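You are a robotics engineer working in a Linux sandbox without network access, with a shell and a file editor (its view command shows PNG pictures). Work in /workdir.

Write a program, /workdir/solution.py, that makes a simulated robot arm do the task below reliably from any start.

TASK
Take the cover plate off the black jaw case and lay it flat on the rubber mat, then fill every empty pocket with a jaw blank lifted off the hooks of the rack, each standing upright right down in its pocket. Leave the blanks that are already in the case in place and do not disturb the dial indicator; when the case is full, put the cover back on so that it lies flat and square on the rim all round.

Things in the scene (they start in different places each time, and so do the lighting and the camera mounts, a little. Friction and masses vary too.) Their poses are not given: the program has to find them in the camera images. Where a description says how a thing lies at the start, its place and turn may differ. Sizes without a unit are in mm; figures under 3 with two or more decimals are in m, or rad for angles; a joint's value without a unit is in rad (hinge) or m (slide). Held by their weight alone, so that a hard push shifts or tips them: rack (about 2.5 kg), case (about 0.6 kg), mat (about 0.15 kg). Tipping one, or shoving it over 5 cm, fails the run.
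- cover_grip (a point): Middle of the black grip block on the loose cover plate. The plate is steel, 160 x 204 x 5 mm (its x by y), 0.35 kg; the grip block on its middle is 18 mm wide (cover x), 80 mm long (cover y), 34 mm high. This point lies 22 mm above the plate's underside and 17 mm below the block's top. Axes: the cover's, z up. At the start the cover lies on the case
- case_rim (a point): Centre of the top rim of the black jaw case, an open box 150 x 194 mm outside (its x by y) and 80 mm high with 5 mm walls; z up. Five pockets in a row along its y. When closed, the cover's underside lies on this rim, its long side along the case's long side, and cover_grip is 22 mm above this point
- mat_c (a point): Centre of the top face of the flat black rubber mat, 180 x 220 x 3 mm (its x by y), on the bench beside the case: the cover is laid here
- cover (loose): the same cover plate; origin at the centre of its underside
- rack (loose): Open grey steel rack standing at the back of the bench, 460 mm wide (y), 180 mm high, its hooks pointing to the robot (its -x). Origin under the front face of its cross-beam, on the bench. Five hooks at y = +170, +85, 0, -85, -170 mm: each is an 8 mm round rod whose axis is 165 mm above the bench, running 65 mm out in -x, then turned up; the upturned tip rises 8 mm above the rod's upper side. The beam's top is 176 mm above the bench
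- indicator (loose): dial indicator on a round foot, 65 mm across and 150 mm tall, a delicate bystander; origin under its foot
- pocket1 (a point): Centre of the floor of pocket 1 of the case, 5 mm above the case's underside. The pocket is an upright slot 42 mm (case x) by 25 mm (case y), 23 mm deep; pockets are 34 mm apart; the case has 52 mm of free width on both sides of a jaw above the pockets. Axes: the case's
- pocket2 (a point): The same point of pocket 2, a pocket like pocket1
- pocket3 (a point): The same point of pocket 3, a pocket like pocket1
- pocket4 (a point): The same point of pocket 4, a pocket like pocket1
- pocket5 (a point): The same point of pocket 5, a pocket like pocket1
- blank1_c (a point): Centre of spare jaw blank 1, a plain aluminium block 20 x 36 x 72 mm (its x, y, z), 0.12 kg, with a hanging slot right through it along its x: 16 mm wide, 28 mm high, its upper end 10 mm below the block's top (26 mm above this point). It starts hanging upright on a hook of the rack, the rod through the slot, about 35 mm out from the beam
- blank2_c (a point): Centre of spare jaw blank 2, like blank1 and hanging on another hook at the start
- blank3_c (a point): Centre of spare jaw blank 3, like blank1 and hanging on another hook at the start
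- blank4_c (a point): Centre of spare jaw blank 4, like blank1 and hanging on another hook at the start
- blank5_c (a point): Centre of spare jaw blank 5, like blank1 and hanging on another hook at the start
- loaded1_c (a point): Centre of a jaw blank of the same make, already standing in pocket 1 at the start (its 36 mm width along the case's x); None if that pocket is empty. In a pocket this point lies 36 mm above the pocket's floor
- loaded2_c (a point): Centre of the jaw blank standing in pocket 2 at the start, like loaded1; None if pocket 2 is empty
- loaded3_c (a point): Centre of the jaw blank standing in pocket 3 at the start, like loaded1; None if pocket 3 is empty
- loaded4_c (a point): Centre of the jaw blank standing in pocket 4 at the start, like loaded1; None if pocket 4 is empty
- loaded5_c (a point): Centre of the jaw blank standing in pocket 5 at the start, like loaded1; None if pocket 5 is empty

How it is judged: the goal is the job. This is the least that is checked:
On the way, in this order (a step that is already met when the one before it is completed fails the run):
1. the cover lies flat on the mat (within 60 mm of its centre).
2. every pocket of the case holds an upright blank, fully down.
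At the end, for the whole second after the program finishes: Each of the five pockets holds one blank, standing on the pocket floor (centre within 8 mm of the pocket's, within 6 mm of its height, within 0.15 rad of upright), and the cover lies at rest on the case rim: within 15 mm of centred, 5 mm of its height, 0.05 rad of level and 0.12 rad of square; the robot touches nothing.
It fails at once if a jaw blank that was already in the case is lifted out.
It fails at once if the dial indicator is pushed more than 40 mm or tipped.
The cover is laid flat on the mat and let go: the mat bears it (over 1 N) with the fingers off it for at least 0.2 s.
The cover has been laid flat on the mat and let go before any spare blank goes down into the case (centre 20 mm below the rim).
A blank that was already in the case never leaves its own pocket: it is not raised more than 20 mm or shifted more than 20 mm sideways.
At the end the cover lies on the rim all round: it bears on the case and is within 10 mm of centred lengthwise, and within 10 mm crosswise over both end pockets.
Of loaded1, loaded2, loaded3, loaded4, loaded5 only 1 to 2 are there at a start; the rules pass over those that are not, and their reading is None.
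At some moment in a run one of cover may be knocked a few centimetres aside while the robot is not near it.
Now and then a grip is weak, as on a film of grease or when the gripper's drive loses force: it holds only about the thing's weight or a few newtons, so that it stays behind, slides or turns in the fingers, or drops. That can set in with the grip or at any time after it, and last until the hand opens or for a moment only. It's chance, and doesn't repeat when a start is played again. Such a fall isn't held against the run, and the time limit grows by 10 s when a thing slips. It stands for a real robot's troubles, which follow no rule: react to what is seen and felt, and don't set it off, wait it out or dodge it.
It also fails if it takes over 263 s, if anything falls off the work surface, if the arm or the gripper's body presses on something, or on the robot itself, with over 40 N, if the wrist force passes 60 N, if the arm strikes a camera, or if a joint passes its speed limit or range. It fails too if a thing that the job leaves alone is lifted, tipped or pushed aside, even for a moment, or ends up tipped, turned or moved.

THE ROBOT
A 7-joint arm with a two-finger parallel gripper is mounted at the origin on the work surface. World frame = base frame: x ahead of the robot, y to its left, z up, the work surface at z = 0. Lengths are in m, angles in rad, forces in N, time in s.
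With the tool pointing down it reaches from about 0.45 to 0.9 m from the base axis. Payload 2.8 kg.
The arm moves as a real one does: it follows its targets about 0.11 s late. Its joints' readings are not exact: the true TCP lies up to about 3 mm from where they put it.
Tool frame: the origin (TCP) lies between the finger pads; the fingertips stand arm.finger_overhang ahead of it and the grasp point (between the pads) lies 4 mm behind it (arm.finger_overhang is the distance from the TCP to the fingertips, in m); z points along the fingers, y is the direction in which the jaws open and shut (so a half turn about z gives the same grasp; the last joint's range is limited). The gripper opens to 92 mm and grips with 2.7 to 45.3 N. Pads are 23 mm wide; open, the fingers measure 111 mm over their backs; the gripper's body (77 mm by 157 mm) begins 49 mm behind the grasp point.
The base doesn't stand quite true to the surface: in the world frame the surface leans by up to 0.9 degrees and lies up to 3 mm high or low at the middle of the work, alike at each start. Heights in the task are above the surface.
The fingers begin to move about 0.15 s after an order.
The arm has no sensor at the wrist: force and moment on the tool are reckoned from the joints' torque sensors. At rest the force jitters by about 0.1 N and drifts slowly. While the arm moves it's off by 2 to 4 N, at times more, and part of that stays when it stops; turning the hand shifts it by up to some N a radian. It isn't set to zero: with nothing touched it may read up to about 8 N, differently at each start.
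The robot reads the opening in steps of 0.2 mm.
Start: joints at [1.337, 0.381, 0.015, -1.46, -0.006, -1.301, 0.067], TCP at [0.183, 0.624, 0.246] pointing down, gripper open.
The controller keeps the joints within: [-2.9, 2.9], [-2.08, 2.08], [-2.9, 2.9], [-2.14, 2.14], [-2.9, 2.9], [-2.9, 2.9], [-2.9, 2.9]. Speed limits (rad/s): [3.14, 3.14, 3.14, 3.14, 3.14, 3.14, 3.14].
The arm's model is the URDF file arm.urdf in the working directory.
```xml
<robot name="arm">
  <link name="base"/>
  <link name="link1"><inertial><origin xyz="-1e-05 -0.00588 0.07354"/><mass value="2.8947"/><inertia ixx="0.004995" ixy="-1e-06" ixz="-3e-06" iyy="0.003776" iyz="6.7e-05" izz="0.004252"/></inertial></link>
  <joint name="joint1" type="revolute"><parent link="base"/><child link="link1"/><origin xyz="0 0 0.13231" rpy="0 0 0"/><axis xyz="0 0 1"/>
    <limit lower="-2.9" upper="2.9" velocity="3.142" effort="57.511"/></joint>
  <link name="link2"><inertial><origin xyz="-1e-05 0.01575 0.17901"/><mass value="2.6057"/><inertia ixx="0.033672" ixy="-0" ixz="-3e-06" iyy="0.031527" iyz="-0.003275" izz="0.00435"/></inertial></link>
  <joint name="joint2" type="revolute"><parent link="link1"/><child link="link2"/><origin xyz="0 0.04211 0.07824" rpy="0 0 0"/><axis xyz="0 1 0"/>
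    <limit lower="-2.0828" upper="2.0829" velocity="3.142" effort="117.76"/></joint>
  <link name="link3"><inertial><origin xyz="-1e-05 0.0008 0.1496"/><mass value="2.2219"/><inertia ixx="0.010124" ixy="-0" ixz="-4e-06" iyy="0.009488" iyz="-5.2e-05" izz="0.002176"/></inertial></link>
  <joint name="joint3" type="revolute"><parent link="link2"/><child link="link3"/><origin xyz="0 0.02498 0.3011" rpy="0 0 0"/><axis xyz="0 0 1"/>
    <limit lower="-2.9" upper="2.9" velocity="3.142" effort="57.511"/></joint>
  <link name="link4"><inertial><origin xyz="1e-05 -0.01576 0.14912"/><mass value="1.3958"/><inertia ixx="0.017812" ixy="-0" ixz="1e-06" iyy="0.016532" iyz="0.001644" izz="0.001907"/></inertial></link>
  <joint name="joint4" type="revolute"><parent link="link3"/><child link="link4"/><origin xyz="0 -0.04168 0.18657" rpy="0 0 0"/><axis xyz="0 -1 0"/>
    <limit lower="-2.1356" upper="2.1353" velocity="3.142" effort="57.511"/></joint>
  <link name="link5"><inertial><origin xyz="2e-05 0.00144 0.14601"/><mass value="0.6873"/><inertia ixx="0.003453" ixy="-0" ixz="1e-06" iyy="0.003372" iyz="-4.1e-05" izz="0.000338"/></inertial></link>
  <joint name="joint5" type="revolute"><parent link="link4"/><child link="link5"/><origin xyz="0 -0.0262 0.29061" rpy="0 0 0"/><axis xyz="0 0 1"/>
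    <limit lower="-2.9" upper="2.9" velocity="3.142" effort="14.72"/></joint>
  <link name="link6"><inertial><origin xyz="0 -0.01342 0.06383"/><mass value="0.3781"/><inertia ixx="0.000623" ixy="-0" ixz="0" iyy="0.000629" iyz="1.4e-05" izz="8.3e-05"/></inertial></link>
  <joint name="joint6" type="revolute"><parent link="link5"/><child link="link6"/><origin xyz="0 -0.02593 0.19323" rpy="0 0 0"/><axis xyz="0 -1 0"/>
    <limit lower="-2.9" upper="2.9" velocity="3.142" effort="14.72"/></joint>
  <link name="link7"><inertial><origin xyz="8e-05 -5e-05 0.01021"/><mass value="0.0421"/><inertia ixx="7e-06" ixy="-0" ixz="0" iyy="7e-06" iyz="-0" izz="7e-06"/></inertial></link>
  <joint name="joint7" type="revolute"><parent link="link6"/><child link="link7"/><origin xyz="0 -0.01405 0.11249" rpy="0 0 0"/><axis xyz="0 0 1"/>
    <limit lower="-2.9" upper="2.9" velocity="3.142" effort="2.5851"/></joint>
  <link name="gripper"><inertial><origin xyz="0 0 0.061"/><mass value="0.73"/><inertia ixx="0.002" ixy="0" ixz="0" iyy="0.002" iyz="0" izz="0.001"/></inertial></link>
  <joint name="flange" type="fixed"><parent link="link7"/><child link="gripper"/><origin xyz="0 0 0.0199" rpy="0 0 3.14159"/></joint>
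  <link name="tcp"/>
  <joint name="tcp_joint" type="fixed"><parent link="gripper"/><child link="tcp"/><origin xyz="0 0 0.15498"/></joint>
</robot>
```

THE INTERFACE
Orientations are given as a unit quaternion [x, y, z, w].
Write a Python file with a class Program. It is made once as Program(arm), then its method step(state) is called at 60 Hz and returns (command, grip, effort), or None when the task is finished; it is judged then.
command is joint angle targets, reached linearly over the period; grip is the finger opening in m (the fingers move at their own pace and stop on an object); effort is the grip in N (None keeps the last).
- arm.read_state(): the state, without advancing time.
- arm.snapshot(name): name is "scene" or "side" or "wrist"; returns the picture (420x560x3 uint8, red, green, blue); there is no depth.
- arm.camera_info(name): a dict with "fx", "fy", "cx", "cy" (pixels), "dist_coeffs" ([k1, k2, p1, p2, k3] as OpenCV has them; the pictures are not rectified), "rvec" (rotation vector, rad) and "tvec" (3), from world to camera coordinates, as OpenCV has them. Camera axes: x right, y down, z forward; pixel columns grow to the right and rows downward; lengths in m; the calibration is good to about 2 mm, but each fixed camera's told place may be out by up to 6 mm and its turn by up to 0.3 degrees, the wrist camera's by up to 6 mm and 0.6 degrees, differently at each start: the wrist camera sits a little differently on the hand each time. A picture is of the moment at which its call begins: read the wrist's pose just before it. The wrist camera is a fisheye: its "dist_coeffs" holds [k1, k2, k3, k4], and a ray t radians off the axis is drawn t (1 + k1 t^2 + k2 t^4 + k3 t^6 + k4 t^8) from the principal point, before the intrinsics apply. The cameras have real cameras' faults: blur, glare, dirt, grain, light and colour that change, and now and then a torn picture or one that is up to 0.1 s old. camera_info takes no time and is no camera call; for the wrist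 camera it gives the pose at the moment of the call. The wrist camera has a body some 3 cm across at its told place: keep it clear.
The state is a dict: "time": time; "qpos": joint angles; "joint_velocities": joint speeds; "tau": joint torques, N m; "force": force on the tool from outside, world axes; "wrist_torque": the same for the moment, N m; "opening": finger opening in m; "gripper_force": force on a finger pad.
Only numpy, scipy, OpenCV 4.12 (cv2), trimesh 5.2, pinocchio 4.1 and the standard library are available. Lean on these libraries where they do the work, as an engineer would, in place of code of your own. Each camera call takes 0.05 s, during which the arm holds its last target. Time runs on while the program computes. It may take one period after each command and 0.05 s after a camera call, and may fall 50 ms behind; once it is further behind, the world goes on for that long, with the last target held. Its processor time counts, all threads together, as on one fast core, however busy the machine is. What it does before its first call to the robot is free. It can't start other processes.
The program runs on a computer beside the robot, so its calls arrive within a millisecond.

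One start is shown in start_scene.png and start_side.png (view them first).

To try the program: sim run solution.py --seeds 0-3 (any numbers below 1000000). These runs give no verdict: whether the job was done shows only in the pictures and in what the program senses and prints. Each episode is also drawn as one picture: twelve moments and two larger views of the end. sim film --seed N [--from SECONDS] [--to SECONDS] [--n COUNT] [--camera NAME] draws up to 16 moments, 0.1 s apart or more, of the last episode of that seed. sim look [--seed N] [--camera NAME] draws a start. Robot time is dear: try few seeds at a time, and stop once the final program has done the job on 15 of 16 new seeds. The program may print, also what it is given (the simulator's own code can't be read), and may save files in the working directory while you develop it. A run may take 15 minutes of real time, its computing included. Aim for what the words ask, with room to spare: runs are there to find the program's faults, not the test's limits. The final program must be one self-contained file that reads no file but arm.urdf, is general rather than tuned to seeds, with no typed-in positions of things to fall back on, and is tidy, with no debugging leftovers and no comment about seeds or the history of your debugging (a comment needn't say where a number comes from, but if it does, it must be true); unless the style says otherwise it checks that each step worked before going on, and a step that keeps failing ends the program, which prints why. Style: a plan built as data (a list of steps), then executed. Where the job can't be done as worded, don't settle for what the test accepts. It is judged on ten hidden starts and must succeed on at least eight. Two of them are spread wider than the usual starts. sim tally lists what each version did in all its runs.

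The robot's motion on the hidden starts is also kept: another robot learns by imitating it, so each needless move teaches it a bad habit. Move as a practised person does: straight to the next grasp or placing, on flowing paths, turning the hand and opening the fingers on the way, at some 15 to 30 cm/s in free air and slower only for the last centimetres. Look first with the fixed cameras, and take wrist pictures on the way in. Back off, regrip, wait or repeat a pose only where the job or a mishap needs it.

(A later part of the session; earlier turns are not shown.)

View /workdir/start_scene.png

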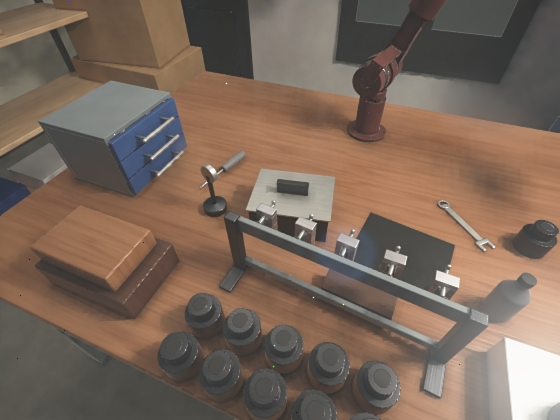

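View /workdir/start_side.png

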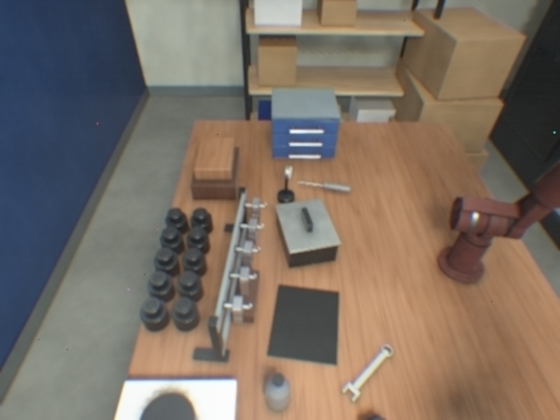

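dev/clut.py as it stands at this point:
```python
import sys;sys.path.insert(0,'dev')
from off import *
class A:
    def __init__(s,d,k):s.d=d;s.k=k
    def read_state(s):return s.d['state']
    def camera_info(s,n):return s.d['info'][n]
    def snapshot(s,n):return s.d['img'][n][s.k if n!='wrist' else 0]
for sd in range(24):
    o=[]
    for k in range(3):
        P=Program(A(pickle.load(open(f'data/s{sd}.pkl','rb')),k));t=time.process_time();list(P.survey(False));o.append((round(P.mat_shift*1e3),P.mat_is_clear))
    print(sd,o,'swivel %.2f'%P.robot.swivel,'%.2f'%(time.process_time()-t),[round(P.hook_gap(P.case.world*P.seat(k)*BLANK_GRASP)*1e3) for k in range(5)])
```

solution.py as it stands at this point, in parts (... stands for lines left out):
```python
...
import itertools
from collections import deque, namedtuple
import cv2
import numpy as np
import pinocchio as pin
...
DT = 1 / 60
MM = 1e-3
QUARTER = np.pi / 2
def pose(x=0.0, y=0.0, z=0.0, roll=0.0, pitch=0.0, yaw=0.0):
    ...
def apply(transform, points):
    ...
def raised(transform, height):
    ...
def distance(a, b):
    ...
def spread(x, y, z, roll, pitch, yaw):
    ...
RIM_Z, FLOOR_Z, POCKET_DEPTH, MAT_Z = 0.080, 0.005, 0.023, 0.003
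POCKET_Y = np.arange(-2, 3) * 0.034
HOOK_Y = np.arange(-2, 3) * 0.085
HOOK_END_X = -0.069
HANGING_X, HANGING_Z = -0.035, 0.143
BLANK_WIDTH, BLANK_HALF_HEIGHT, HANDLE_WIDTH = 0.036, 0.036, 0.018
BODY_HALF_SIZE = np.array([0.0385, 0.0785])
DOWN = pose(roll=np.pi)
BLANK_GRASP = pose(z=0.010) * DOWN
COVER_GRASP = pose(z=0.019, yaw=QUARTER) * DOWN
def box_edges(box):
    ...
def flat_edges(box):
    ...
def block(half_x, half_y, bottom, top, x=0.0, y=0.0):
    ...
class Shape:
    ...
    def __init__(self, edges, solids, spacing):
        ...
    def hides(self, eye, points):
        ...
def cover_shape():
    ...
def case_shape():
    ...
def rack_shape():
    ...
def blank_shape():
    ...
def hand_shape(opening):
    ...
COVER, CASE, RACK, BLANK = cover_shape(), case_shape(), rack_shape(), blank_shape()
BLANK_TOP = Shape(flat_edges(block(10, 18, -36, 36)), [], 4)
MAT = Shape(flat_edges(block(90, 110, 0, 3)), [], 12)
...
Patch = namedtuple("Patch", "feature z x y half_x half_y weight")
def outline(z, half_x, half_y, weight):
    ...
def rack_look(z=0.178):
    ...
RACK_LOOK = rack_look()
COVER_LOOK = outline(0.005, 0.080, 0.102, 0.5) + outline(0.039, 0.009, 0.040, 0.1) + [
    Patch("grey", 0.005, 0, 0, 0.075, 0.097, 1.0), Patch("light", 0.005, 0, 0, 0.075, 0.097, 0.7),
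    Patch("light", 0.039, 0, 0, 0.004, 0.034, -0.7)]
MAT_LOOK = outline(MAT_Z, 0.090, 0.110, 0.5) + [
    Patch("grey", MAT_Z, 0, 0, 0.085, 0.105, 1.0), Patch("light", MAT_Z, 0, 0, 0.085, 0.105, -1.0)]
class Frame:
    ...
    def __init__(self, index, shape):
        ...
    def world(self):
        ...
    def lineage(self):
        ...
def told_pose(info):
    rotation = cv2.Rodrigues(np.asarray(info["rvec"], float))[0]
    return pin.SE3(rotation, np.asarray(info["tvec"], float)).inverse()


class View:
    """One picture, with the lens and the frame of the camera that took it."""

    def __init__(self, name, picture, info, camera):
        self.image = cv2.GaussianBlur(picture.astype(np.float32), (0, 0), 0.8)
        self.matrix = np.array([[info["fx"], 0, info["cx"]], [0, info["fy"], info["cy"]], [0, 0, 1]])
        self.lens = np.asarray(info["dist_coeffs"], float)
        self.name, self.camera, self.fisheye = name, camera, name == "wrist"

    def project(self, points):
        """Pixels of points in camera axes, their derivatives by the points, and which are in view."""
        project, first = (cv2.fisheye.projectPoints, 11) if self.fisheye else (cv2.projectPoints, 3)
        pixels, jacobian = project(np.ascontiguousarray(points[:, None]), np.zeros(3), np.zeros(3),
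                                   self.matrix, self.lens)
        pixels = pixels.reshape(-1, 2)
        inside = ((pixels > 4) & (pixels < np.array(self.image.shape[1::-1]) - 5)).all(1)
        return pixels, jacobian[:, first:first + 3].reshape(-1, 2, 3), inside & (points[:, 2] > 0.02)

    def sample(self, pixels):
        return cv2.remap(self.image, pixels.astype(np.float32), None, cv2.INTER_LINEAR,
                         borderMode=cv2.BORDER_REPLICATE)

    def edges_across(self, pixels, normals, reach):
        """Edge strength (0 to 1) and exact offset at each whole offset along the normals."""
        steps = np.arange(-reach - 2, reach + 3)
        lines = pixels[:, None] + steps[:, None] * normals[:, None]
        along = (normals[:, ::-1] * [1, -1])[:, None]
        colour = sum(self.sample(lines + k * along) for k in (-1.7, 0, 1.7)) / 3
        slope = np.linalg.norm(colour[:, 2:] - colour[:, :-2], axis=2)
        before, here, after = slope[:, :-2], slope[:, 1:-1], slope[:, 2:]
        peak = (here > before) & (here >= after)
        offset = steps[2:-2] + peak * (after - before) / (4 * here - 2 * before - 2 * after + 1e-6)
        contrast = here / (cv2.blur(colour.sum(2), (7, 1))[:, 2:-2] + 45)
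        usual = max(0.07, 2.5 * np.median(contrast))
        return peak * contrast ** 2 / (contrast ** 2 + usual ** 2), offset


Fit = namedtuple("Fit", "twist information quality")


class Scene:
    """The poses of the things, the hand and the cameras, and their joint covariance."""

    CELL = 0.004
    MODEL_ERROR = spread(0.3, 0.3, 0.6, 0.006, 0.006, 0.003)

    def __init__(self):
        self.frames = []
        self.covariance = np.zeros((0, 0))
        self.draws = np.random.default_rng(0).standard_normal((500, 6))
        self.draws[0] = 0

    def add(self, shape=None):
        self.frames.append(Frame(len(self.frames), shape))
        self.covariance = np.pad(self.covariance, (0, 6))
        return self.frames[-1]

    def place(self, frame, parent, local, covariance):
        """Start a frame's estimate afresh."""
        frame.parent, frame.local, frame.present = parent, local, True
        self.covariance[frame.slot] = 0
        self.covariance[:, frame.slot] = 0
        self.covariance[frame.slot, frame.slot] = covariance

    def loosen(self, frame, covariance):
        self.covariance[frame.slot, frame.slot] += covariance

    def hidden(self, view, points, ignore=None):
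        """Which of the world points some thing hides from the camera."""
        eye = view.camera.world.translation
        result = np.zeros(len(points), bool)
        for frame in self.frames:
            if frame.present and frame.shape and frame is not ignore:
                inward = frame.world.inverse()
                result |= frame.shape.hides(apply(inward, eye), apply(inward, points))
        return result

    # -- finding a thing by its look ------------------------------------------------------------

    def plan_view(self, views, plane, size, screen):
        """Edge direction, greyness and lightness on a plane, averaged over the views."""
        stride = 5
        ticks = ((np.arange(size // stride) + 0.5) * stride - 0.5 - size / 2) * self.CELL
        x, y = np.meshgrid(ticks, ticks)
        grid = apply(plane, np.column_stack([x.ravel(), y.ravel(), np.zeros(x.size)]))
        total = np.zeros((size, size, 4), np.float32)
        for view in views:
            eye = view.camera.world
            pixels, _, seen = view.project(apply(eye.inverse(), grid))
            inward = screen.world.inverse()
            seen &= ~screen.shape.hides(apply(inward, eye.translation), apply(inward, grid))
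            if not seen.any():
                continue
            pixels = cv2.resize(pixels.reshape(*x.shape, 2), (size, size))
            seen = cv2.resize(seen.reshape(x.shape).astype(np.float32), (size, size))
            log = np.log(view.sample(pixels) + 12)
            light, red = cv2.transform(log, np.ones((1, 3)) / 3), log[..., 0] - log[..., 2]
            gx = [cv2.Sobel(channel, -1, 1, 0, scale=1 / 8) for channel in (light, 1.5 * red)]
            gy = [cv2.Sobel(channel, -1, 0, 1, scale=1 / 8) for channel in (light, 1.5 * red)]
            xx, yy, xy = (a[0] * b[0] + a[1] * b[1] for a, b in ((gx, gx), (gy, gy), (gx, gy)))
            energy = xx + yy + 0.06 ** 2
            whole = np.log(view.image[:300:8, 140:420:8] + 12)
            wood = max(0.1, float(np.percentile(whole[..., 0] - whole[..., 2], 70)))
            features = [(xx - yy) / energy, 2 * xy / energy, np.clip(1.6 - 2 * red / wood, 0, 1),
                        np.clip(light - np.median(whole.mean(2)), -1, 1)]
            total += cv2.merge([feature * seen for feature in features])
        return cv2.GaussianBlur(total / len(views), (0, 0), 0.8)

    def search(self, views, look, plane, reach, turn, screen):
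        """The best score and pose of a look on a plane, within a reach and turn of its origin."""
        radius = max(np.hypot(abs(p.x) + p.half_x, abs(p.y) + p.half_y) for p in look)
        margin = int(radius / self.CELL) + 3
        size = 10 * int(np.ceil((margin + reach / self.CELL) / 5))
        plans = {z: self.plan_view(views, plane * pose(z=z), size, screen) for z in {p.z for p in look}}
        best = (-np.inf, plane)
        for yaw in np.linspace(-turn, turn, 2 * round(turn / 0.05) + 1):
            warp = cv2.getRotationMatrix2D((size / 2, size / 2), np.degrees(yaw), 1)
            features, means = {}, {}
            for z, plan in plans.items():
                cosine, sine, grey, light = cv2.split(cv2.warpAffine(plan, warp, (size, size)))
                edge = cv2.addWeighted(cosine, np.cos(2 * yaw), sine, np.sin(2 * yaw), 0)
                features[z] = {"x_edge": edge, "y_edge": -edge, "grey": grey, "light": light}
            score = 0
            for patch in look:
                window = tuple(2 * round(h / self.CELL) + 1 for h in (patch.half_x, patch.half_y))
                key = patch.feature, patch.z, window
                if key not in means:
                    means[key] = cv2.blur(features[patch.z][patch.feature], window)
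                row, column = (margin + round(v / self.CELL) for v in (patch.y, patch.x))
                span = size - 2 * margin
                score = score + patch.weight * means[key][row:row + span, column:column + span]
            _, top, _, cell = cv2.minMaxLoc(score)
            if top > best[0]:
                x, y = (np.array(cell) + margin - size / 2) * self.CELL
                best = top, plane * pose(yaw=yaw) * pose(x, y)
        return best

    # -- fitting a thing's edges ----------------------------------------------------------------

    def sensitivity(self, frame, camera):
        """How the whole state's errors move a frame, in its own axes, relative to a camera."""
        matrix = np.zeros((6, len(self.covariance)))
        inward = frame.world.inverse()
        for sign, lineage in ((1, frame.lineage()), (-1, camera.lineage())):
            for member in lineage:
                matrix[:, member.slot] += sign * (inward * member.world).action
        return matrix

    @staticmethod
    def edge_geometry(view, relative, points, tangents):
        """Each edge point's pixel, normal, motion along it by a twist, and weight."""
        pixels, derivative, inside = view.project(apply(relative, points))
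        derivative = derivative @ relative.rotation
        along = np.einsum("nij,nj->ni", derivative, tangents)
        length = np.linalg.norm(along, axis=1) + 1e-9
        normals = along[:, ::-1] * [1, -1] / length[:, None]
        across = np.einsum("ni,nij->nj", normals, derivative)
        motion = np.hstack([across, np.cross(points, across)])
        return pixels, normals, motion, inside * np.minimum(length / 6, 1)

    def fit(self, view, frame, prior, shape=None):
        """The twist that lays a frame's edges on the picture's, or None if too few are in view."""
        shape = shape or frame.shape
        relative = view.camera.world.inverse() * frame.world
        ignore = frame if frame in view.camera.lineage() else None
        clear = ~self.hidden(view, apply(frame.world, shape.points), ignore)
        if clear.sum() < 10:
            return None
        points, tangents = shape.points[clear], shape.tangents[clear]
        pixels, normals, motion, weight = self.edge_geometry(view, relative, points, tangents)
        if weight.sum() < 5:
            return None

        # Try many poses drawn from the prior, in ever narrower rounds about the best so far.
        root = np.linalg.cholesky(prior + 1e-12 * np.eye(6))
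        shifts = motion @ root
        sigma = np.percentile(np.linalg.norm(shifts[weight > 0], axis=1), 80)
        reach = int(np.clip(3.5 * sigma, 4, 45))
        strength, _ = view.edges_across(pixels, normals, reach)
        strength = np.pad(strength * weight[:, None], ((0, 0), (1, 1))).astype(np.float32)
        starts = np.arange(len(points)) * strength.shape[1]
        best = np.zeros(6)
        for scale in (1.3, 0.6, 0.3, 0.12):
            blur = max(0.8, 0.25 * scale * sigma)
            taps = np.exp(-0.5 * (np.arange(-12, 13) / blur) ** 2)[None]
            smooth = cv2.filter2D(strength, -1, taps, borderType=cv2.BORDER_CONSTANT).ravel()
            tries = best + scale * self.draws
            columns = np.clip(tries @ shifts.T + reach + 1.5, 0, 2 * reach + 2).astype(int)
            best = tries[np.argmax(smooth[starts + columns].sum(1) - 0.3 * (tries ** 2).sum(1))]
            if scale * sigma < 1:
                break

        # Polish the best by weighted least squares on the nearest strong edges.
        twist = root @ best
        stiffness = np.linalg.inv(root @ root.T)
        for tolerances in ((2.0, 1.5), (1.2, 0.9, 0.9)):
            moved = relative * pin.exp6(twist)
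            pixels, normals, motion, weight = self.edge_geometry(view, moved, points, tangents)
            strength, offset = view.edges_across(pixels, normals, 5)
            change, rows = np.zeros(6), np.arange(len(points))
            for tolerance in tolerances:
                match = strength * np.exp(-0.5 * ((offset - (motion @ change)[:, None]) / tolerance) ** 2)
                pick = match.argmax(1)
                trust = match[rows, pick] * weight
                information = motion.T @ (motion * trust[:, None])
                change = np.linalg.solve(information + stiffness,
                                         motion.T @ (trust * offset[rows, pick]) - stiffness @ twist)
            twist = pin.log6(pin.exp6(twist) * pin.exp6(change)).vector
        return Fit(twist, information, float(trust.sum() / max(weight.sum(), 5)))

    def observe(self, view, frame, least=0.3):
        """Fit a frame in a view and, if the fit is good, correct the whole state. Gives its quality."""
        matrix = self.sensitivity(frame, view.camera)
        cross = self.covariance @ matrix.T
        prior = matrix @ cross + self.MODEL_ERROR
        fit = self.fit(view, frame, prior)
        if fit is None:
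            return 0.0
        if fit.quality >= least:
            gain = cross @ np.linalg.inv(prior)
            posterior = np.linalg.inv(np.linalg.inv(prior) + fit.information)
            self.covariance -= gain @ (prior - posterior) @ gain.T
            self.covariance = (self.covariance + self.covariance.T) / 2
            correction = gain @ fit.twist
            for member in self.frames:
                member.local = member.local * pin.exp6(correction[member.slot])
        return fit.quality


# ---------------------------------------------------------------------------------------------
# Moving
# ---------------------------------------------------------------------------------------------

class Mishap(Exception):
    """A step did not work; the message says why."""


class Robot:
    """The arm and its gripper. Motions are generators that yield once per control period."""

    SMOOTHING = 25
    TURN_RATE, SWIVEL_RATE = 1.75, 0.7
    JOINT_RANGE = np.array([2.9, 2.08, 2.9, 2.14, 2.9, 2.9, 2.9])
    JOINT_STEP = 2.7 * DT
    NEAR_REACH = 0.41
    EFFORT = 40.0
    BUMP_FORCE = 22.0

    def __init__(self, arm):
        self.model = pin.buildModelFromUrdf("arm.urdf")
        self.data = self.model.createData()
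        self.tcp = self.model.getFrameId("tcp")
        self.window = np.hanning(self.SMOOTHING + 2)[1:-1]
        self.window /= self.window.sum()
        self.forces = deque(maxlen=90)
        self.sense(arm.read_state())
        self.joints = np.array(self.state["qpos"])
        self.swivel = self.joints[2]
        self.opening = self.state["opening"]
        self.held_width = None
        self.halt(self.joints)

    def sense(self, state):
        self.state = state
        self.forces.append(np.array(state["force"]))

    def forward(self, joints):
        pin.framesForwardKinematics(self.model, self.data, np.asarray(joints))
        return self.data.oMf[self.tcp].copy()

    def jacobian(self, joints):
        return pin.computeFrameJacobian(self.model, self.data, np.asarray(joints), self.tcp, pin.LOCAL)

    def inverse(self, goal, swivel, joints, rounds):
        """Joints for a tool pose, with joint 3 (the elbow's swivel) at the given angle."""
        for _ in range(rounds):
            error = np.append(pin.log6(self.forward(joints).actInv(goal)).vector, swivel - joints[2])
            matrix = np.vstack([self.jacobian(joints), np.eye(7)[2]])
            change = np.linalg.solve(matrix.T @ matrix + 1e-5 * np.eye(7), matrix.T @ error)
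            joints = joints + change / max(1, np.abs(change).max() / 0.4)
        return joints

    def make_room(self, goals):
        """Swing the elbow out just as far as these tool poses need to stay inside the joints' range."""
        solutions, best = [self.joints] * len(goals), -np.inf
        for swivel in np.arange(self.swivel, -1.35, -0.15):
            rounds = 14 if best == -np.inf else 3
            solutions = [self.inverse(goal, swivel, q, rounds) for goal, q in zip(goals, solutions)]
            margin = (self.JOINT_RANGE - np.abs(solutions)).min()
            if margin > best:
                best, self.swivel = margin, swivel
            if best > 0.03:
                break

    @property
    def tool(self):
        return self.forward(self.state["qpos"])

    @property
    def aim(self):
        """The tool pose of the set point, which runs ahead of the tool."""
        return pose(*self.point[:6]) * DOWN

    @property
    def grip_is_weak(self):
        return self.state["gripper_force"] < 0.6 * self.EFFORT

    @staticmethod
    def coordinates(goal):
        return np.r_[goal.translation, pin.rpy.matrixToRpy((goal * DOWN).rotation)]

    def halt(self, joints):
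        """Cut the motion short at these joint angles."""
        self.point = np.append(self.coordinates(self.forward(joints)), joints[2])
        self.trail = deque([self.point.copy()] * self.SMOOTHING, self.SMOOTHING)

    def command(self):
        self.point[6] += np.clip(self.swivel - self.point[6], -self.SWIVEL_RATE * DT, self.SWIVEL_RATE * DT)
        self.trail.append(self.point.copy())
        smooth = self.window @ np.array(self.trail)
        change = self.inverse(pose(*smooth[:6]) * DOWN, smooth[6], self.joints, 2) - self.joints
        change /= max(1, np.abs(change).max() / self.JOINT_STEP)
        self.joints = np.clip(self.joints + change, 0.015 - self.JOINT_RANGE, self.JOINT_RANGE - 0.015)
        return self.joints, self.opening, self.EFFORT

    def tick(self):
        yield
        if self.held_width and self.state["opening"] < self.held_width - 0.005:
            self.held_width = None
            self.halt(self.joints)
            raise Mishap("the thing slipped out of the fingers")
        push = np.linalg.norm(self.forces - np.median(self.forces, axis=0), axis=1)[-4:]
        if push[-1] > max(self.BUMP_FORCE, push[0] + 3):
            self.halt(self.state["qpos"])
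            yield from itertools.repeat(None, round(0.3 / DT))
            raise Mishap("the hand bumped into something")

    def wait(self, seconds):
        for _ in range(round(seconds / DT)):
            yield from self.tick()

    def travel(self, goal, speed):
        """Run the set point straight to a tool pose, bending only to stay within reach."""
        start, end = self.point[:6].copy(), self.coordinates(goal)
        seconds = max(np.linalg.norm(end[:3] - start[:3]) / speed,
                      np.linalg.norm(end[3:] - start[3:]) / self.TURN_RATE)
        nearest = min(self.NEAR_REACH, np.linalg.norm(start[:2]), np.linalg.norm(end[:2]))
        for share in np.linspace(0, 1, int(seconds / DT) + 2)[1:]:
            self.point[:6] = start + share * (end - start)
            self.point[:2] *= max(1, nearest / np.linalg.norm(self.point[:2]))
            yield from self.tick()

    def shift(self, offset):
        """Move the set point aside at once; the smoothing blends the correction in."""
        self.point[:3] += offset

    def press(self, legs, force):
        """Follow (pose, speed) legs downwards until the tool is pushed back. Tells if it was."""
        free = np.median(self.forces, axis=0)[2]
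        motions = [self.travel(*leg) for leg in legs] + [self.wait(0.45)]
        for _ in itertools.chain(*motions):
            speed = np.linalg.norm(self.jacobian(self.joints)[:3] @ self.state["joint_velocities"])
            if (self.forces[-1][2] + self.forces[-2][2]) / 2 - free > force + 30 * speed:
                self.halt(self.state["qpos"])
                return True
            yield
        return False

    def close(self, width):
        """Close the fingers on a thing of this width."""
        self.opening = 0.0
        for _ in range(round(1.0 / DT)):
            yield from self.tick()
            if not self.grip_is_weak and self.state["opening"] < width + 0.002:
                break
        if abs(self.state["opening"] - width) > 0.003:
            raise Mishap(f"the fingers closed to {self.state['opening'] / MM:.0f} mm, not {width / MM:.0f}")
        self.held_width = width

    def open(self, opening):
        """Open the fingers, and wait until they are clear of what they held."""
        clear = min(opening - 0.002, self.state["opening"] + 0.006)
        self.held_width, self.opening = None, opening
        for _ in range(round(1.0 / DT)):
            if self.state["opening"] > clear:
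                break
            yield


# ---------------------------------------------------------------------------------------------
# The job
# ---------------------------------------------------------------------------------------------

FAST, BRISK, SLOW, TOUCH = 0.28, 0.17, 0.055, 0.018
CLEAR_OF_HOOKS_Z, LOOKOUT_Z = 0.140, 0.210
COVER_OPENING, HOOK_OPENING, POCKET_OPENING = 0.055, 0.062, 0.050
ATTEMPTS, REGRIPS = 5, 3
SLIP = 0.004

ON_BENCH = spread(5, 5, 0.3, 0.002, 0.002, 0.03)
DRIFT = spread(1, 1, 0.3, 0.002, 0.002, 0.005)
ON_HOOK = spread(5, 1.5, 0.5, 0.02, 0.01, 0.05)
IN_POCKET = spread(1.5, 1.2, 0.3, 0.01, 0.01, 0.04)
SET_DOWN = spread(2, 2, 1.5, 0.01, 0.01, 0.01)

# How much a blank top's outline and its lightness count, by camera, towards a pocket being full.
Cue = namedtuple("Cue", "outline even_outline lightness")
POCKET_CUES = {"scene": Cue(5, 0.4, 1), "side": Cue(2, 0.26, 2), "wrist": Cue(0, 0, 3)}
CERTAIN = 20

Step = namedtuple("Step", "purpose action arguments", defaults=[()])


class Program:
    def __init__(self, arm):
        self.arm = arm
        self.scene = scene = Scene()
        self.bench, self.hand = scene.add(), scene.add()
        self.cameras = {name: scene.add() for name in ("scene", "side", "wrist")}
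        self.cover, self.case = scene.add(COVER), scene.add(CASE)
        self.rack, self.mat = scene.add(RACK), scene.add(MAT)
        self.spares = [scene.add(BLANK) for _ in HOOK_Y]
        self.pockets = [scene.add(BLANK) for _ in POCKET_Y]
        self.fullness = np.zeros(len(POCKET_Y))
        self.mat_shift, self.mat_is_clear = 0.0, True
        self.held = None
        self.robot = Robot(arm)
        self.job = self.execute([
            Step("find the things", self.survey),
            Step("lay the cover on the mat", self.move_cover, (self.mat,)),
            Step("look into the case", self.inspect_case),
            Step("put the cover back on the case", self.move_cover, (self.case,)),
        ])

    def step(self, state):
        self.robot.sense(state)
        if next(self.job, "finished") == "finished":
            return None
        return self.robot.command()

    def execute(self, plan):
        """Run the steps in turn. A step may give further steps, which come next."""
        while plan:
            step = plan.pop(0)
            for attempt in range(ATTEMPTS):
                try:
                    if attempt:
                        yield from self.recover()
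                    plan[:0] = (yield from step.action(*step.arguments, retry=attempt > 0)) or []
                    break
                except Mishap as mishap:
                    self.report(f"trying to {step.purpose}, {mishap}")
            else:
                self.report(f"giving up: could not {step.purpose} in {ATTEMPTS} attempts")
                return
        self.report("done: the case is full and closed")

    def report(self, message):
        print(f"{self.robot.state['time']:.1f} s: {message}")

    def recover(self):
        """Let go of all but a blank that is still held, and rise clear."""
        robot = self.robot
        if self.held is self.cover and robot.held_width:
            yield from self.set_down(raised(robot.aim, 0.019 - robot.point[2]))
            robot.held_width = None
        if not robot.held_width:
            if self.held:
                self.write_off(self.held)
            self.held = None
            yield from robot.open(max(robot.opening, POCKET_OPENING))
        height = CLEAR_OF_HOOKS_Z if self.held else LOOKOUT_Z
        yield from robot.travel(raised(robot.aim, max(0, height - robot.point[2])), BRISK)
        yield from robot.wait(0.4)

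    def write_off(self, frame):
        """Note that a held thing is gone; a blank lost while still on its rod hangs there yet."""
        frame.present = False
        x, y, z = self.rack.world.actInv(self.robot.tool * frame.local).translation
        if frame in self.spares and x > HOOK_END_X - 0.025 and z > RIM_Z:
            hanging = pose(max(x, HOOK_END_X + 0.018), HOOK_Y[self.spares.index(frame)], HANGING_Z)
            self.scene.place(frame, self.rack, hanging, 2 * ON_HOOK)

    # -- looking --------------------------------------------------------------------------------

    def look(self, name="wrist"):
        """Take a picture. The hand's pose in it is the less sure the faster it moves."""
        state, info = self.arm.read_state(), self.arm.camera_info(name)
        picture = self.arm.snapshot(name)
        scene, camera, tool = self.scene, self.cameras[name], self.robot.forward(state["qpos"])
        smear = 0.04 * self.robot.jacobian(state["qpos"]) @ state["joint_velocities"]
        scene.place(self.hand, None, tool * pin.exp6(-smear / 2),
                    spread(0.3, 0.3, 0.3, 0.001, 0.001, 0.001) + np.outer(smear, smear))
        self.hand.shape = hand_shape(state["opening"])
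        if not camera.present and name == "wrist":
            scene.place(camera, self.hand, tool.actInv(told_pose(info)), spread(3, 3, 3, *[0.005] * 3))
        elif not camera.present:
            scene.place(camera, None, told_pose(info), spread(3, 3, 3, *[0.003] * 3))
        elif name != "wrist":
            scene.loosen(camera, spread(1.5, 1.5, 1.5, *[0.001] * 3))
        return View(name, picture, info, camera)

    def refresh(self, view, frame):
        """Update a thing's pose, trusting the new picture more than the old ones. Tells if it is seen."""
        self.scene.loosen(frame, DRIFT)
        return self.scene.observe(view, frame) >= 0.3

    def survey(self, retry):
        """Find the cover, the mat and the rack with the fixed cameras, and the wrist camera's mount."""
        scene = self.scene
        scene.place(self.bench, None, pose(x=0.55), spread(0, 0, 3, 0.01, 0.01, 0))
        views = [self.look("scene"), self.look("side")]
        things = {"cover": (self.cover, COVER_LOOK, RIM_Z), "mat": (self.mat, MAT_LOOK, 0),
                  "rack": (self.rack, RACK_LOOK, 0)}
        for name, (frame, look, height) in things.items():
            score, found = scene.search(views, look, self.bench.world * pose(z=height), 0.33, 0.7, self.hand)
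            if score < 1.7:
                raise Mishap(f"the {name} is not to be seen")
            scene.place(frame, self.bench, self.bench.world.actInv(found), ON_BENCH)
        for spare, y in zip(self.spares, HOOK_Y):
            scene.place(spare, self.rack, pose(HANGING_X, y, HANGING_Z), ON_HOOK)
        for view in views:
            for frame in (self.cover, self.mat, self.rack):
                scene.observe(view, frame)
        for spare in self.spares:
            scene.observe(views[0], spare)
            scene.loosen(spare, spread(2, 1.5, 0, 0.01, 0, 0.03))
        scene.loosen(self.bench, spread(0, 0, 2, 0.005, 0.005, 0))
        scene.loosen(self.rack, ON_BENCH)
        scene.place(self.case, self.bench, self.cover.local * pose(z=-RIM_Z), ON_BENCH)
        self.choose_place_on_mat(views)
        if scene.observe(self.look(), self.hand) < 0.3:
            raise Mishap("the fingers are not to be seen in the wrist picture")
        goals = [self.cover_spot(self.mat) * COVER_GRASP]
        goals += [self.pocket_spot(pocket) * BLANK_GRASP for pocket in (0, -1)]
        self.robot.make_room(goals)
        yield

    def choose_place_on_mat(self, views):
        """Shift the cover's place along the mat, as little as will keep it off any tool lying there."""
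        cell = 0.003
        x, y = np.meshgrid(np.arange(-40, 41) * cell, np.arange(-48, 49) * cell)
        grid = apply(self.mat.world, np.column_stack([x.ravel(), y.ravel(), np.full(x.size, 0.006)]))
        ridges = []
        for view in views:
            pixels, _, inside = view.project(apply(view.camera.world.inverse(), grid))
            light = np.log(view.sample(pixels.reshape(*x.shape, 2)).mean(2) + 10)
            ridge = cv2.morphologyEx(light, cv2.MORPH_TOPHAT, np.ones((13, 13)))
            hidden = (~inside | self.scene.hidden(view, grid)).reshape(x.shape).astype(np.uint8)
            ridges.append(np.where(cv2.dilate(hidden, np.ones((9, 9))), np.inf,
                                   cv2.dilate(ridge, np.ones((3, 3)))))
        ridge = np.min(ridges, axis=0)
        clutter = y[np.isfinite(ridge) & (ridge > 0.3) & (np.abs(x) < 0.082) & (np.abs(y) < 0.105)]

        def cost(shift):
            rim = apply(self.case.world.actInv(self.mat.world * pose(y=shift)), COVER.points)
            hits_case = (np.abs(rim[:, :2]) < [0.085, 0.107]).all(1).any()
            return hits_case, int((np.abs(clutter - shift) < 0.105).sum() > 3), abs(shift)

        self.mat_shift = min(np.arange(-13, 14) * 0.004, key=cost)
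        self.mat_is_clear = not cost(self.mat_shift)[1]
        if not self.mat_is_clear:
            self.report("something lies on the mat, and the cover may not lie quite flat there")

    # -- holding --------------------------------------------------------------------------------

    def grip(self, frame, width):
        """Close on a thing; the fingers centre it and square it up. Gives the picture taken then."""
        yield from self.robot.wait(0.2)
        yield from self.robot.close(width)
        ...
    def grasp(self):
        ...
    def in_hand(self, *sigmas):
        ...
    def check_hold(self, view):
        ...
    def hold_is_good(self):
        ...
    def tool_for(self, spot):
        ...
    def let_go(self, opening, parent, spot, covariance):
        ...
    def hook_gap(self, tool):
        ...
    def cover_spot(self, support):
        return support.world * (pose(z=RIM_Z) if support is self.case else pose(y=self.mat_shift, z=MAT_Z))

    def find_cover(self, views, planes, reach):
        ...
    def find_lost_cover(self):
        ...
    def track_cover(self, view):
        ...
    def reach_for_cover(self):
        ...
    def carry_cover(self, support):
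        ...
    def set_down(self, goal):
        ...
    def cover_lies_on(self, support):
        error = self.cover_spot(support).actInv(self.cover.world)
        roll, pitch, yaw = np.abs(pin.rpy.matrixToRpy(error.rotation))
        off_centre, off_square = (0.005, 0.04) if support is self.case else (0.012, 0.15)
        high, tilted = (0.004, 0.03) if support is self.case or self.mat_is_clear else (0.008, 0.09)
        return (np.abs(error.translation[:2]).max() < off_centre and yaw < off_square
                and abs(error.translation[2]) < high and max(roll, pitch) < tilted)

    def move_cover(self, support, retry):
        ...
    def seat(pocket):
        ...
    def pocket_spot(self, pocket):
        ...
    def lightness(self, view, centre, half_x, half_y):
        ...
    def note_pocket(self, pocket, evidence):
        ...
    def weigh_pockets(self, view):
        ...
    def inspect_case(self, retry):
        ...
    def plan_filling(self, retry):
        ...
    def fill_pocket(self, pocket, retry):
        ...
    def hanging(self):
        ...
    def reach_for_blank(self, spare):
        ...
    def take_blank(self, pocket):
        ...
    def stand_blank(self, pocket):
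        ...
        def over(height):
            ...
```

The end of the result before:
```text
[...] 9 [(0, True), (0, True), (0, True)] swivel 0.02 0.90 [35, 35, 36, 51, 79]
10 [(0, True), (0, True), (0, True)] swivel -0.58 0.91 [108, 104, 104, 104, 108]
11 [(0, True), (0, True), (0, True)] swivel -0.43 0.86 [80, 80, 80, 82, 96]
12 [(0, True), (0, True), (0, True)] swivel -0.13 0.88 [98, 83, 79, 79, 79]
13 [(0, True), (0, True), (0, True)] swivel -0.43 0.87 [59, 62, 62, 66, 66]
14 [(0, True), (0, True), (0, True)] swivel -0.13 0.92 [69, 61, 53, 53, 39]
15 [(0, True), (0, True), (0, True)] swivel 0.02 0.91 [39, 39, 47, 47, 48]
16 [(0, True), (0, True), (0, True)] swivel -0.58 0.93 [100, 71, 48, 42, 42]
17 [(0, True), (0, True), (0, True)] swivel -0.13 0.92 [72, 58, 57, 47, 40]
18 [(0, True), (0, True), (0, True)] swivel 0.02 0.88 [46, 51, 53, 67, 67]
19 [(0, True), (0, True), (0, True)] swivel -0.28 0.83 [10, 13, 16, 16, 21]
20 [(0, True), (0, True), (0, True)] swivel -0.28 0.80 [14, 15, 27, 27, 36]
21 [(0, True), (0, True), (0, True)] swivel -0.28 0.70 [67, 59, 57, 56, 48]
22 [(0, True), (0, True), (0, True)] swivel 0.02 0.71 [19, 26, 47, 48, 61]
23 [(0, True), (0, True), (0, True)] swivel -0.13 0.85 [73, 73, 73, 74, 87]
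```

```bash
cd /workdir; python3 - <<'E'
s=open('solution.py').read()
def rep(a,b):
    global s
    assert s.count(a)>=1,a
    s=s.replace(a,b)
i=s.index("    def choose_place_on_mat");j=s.index("    # -- holding")
s=s[:i]+'''    def clutter_about_mat(self, views):
        """Points, in the mat's axes, where all views show neither bare mat nor bare bench."""
        x, y = np.meshgrid(*[np.arange(-63, 64) * 0.003] * 2)
        points = np.column_stack([x.ravel(), y.ravel(), np.full(x.size, 0.006)])
        grid = apply(self.mat.world, points)
        off_mat = (np.abs(x) > 0.099) | (np.abs(y) > 0.119)
        on_mat = (np.abs(x) < 0.085) & (np.abs(y) < 0.105)
        seen, bare = np.zeros(x.shape, bool), np.zeros(x.shape, bool)
        for view in views:
            pixels, _, inside = view.project(apply(view.camera.world.inverse(), grid))
            log = np.log(view.sample(pixels.reshape(*x.shape, 2)) + 10)
            light, red = log.mean(2), log[..., 0] - log[..., 2]
            thin = cv2.morphologyEx(light, cv2.MORPH_TOPHAT, np.ones((13, 13))) > 0.3
            not_wood = (red < 0.6 * np.median(red[off_mat])) | (light < np.median(light[off_mat]) - 0.6)
            thing = (on_mat & thin) | (off_mat & not_wood)
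            hidden = (~inside | self.scene.hidden(view, grid)).reshape(x.shape)
            clear = cv2.dilate(hidden.astype(np.uint8), np.ones((9, 9))) == 0
            seen |= clear
            bare |= clear & (cv2.dilate(thing.astype(np.uint8), np.ones((3, 3))) == 0)
        return points[(seen & ~bare).ravel()]

    def choose_place_on_mat(self, views):
        """Put the cover's place as near the mat's middle as will keep it off any tool lying there."""
        clutter = self.clutter_about_mat(views)
        shifts, turns = np.arange(-6, 7) * 0.008, np.arange(-5, 6) * 0.15
        places = [place for place in itertools.product(shifts, shifts, turns) if np.hypot(*place[:2]) < 0.051]
        for x, y, turn in sorted(places, key=lambda p: np.hypot(p[0], p[1]) + 0.07 * abs(p[2])):
            place = pose(x, y, MAT_Z, yaw=turn)
            if (np.abs(apply(place.inverse(), clutter)[:, :2]) < [0.082, 0.104]).all(1).sum() > 3:
                continue
            spot = self.mat.world * place
            by_case = np.abs(apply(self.case.world.actInv(spot), COVER.points)[:, :2]) < [0.085, 0.107]
            in_rack = apply(self.rack.world.actInv(spot), COVER.points)
            by_rack = (in_rack[:, 0] > -0.055) & (np.abs(in_rack[:, 1]) < 0.245)
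            if not by_case.all(1).any() and not by_rack.any() and self.hook_gap(spot * COVER_GRASP) > 0.008:
                self.place_on_mat = place
                return
        self.mat_is_clear = False
        self.report("the mat has no clear place for the cover, which may not lie quite flat there")

'''+s[j:]
rep("self.mat_shift, self.mat_is_clear = 0.0, True","self.place_on_mat, self.mat_is_clear = pose(z=MAT_Z), True")
rep("pose(y=self.mat_shift, z=MAT_Z)","self.place_on_mat")
rep("off_centre, off_square = (0.005, 0.04) if support is self.case else (0.012, 0.15)","off_centre, off_square = (0.005, 0.04) if support is self.case else (0.008, 0.1)")
open('solution.py','w').write(s)
s=open('dev/clut.py').read()
s=s.replace("round(P.mat_shift*1e3)","v6(P.place_on_mat)[[0,1,5]].round().tolist()")+'''
    if sd in(0,5,6):
        V=[P.look('scene'),P.look('side')];C=P.clutter_about_mat(V);row=[]
        for v in V:
            im=cv2.resize(v.image.astype(np.uint8),None,fx=3,fy=3)
            for pts,col in((apply(P.mat.world,C),(255,0,0)),(apply(P.cover_spot(P.mat),COVER.points),(0,255,0))):
                px=v.project(apply(v.camera.world.inverse(),pts))[0]*3+1
                for q in px: cv2.circle(im,tuple(q.astype(int)),1,col,-1)
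            row.append(cv2.getRectSubPix(im,(450,450),tuple(px.mean(0))))
        IM=globals().get('IM',[])+[np.vstack(row)]
cv2.imwrite('pics/z1.png',np.hstack(IM)[...,::-1])
'''
open('dev/clut.py','w').write(s)
E
python3 dev/clut.py | cut -c1-120
```

View /workdir/pics/z1.png

```text
0 [([-16.0, 32.0, 0.0], True), ([-16.0, 32.0, 0.0], True), ([-16.0, 32.0, 0.0], True)] swivel 0.02 0.90 [8, 19, 19, 21, 
1 [([0.0, 0.0, 0.0], True), ([0.0, 0.0, 0.0], True), ([0.0, 0.0, 0.0], True)] swivel 0.02 0.84 [86, 60, 45, 44, 43]
2 [([0.0, 0.0, 0.0], True), ([0.0, 0.0, 0.0], True), ([0.0, 0.0, 0.0], True)] swivel -0.43 1.04 [83, 81, 65, 62, 53]
3 [([0.0, 0.0, 0.0], True), ([0.0, 0.0, 0.0], True), ([0.0, 0.0, 0.0], True)] swivel -0.28 0.82 [97, 69, 50, 47, 47]
4 [([0.0, 0.0, 0.0], True), ([0.0, 0.0, 0.0], True), ([0.0, 0.0, 0.0], True)] swivel -0.73 0.88 [7, 41, 75, 109, 143]
5 [([48.0, 16.0, 34.0], True), ([40.0, 24.0, 34.0], True), ([40.0, 24.0, 34.0], True)] swivel 0.02 0.88 [43, 50, 50, 53,
6 [([0.0, 8.0, 0.0], True), ([0.0, 8.0, 0.0], True), ([-8.0, 16.0, -9.0], True)] swivel 0.02 0.84 [14, 14, 23, 23, 28]
7 [([0.0, 0.0, 0.0], True), ([0.0, 0.0, 0.0], True), ([0.0, 0.0, 0.0], True)] swivel -0.73 1.03 [35, 35, 36, 40, 40]
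8 [([0.0, 0.0, 0.0], True), ([0.0, 0.0, 0.0], True), ([0.0, 0.0, 0.0], True)] swivel -0.28 0.95 [50, 58, 65, 66, 80]
9 [([0.0, 0.0, 0.0], True), ([0.0, 0.0, 0.0], True), ([0.0, 0.0, 0.0], True)] swivel 0.02 1.01 [35, 35, 36, 51, 79]
10 [([0.0, 0.0, 0.0], True), ([0.0, 0.0, 0.0], True), ([0.0, 0.0, 0.0], True)] swivel -0.58 1.08 [108, 104, 104, 104, 10
11 [([0.0, 0.0, 0.0], True), ([0.0, 0.0, 0.0], True), ([0.0, 0.0, 0.0], True)] swivel -0.43 1.02 [80, 80, 80, 82, 96]
12 [([0.0, 0.0, 0.0], True), ([0.0, 0.0, 0.0], True), ([0.0, 0.0, 0.0], True)] swivel -0.13 0.81 [98, 83, 79, 79, 79]
13 [([0.0, 0.0, 0.0], True), ([0.0, 0.0, 0.0], True), ([0.0, 0.0, 0.0], True)] swivel -0.43 0.94 [59, 62, 62, 66, 66]
14 [([0.0, 0.0, 0.0], True), ([0.0, 0.0, 0.0], True), ([0.0, 0.0, 0.0], True)] swivel -0.13 0.80 [69, 61, 53, 53, 39]
15 [([0.0, 0.0, 0.0], True), ([0.0, 0.0, 0.0], True), ([0.0, 0.0, 0.0], True)] swivel 0.02 0.77 [39, 39, 47, 47, 48]
16 [([0.0, 0.0, 0.0], True), ([0.0, 0.0, 0.0], True), ([0.0, 0.0, 0.0], True)] swivel -0.58 0.88 [100, 71, 48, 42, 42]
17 [([0.0, 0.0, 0.0], True), ([0.0, 0.0, 0.0], True), ([0.0, 0.0, 0.0], True)] swivel -0.13 0.89 [72, 58, 57, 47, 40]
18 [([0.0, 0.0, 0.0], True), ([0.0, 0.0, 0.0], True), ([0.0, 0.0, 0.0], True)] swivel 0.02 0.81 [46, 51, 53, 67, 67]
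19 [([-8.0, 0.0, 0.0], True), ([-8.0, 0.0, 0.0], True), ([-8.0, 0.0, 0.0], True)] swivel -0.28 0.88 [10, 13, 16, 16, 21]
20 [([0.0, 0.0, 0.0], True), ([0.0, 0.0, 0.0], True), ([0.0, 0.0, 0.0], True)] swivel -0.28 0.98 [14, 15, 27, 27, 36]
21 [([0.0, 0.0, 0.0], True), ([0.0, 0.0, 0.0], True), ([0.0, 0.0, 0.0], True)] swivel -0.28 0.83 [67, 59, 57, 56, 48]
22 [([0.0, 0.0, 0.0], True), ([0.0, 0.0, 0.0], True), ([0.0, 0.0, 0.0], True)] swivel 0.02 0.84 [19, 26, 47, 48, 61]
23 [([0.0, 0.0, 0.0], True), ([0.0, 0.0, 0.0], True), ([0.0, 0.0, 0.0], True)] swivel -0.13 0.92 [73, 73, 73, 74, 87]
```

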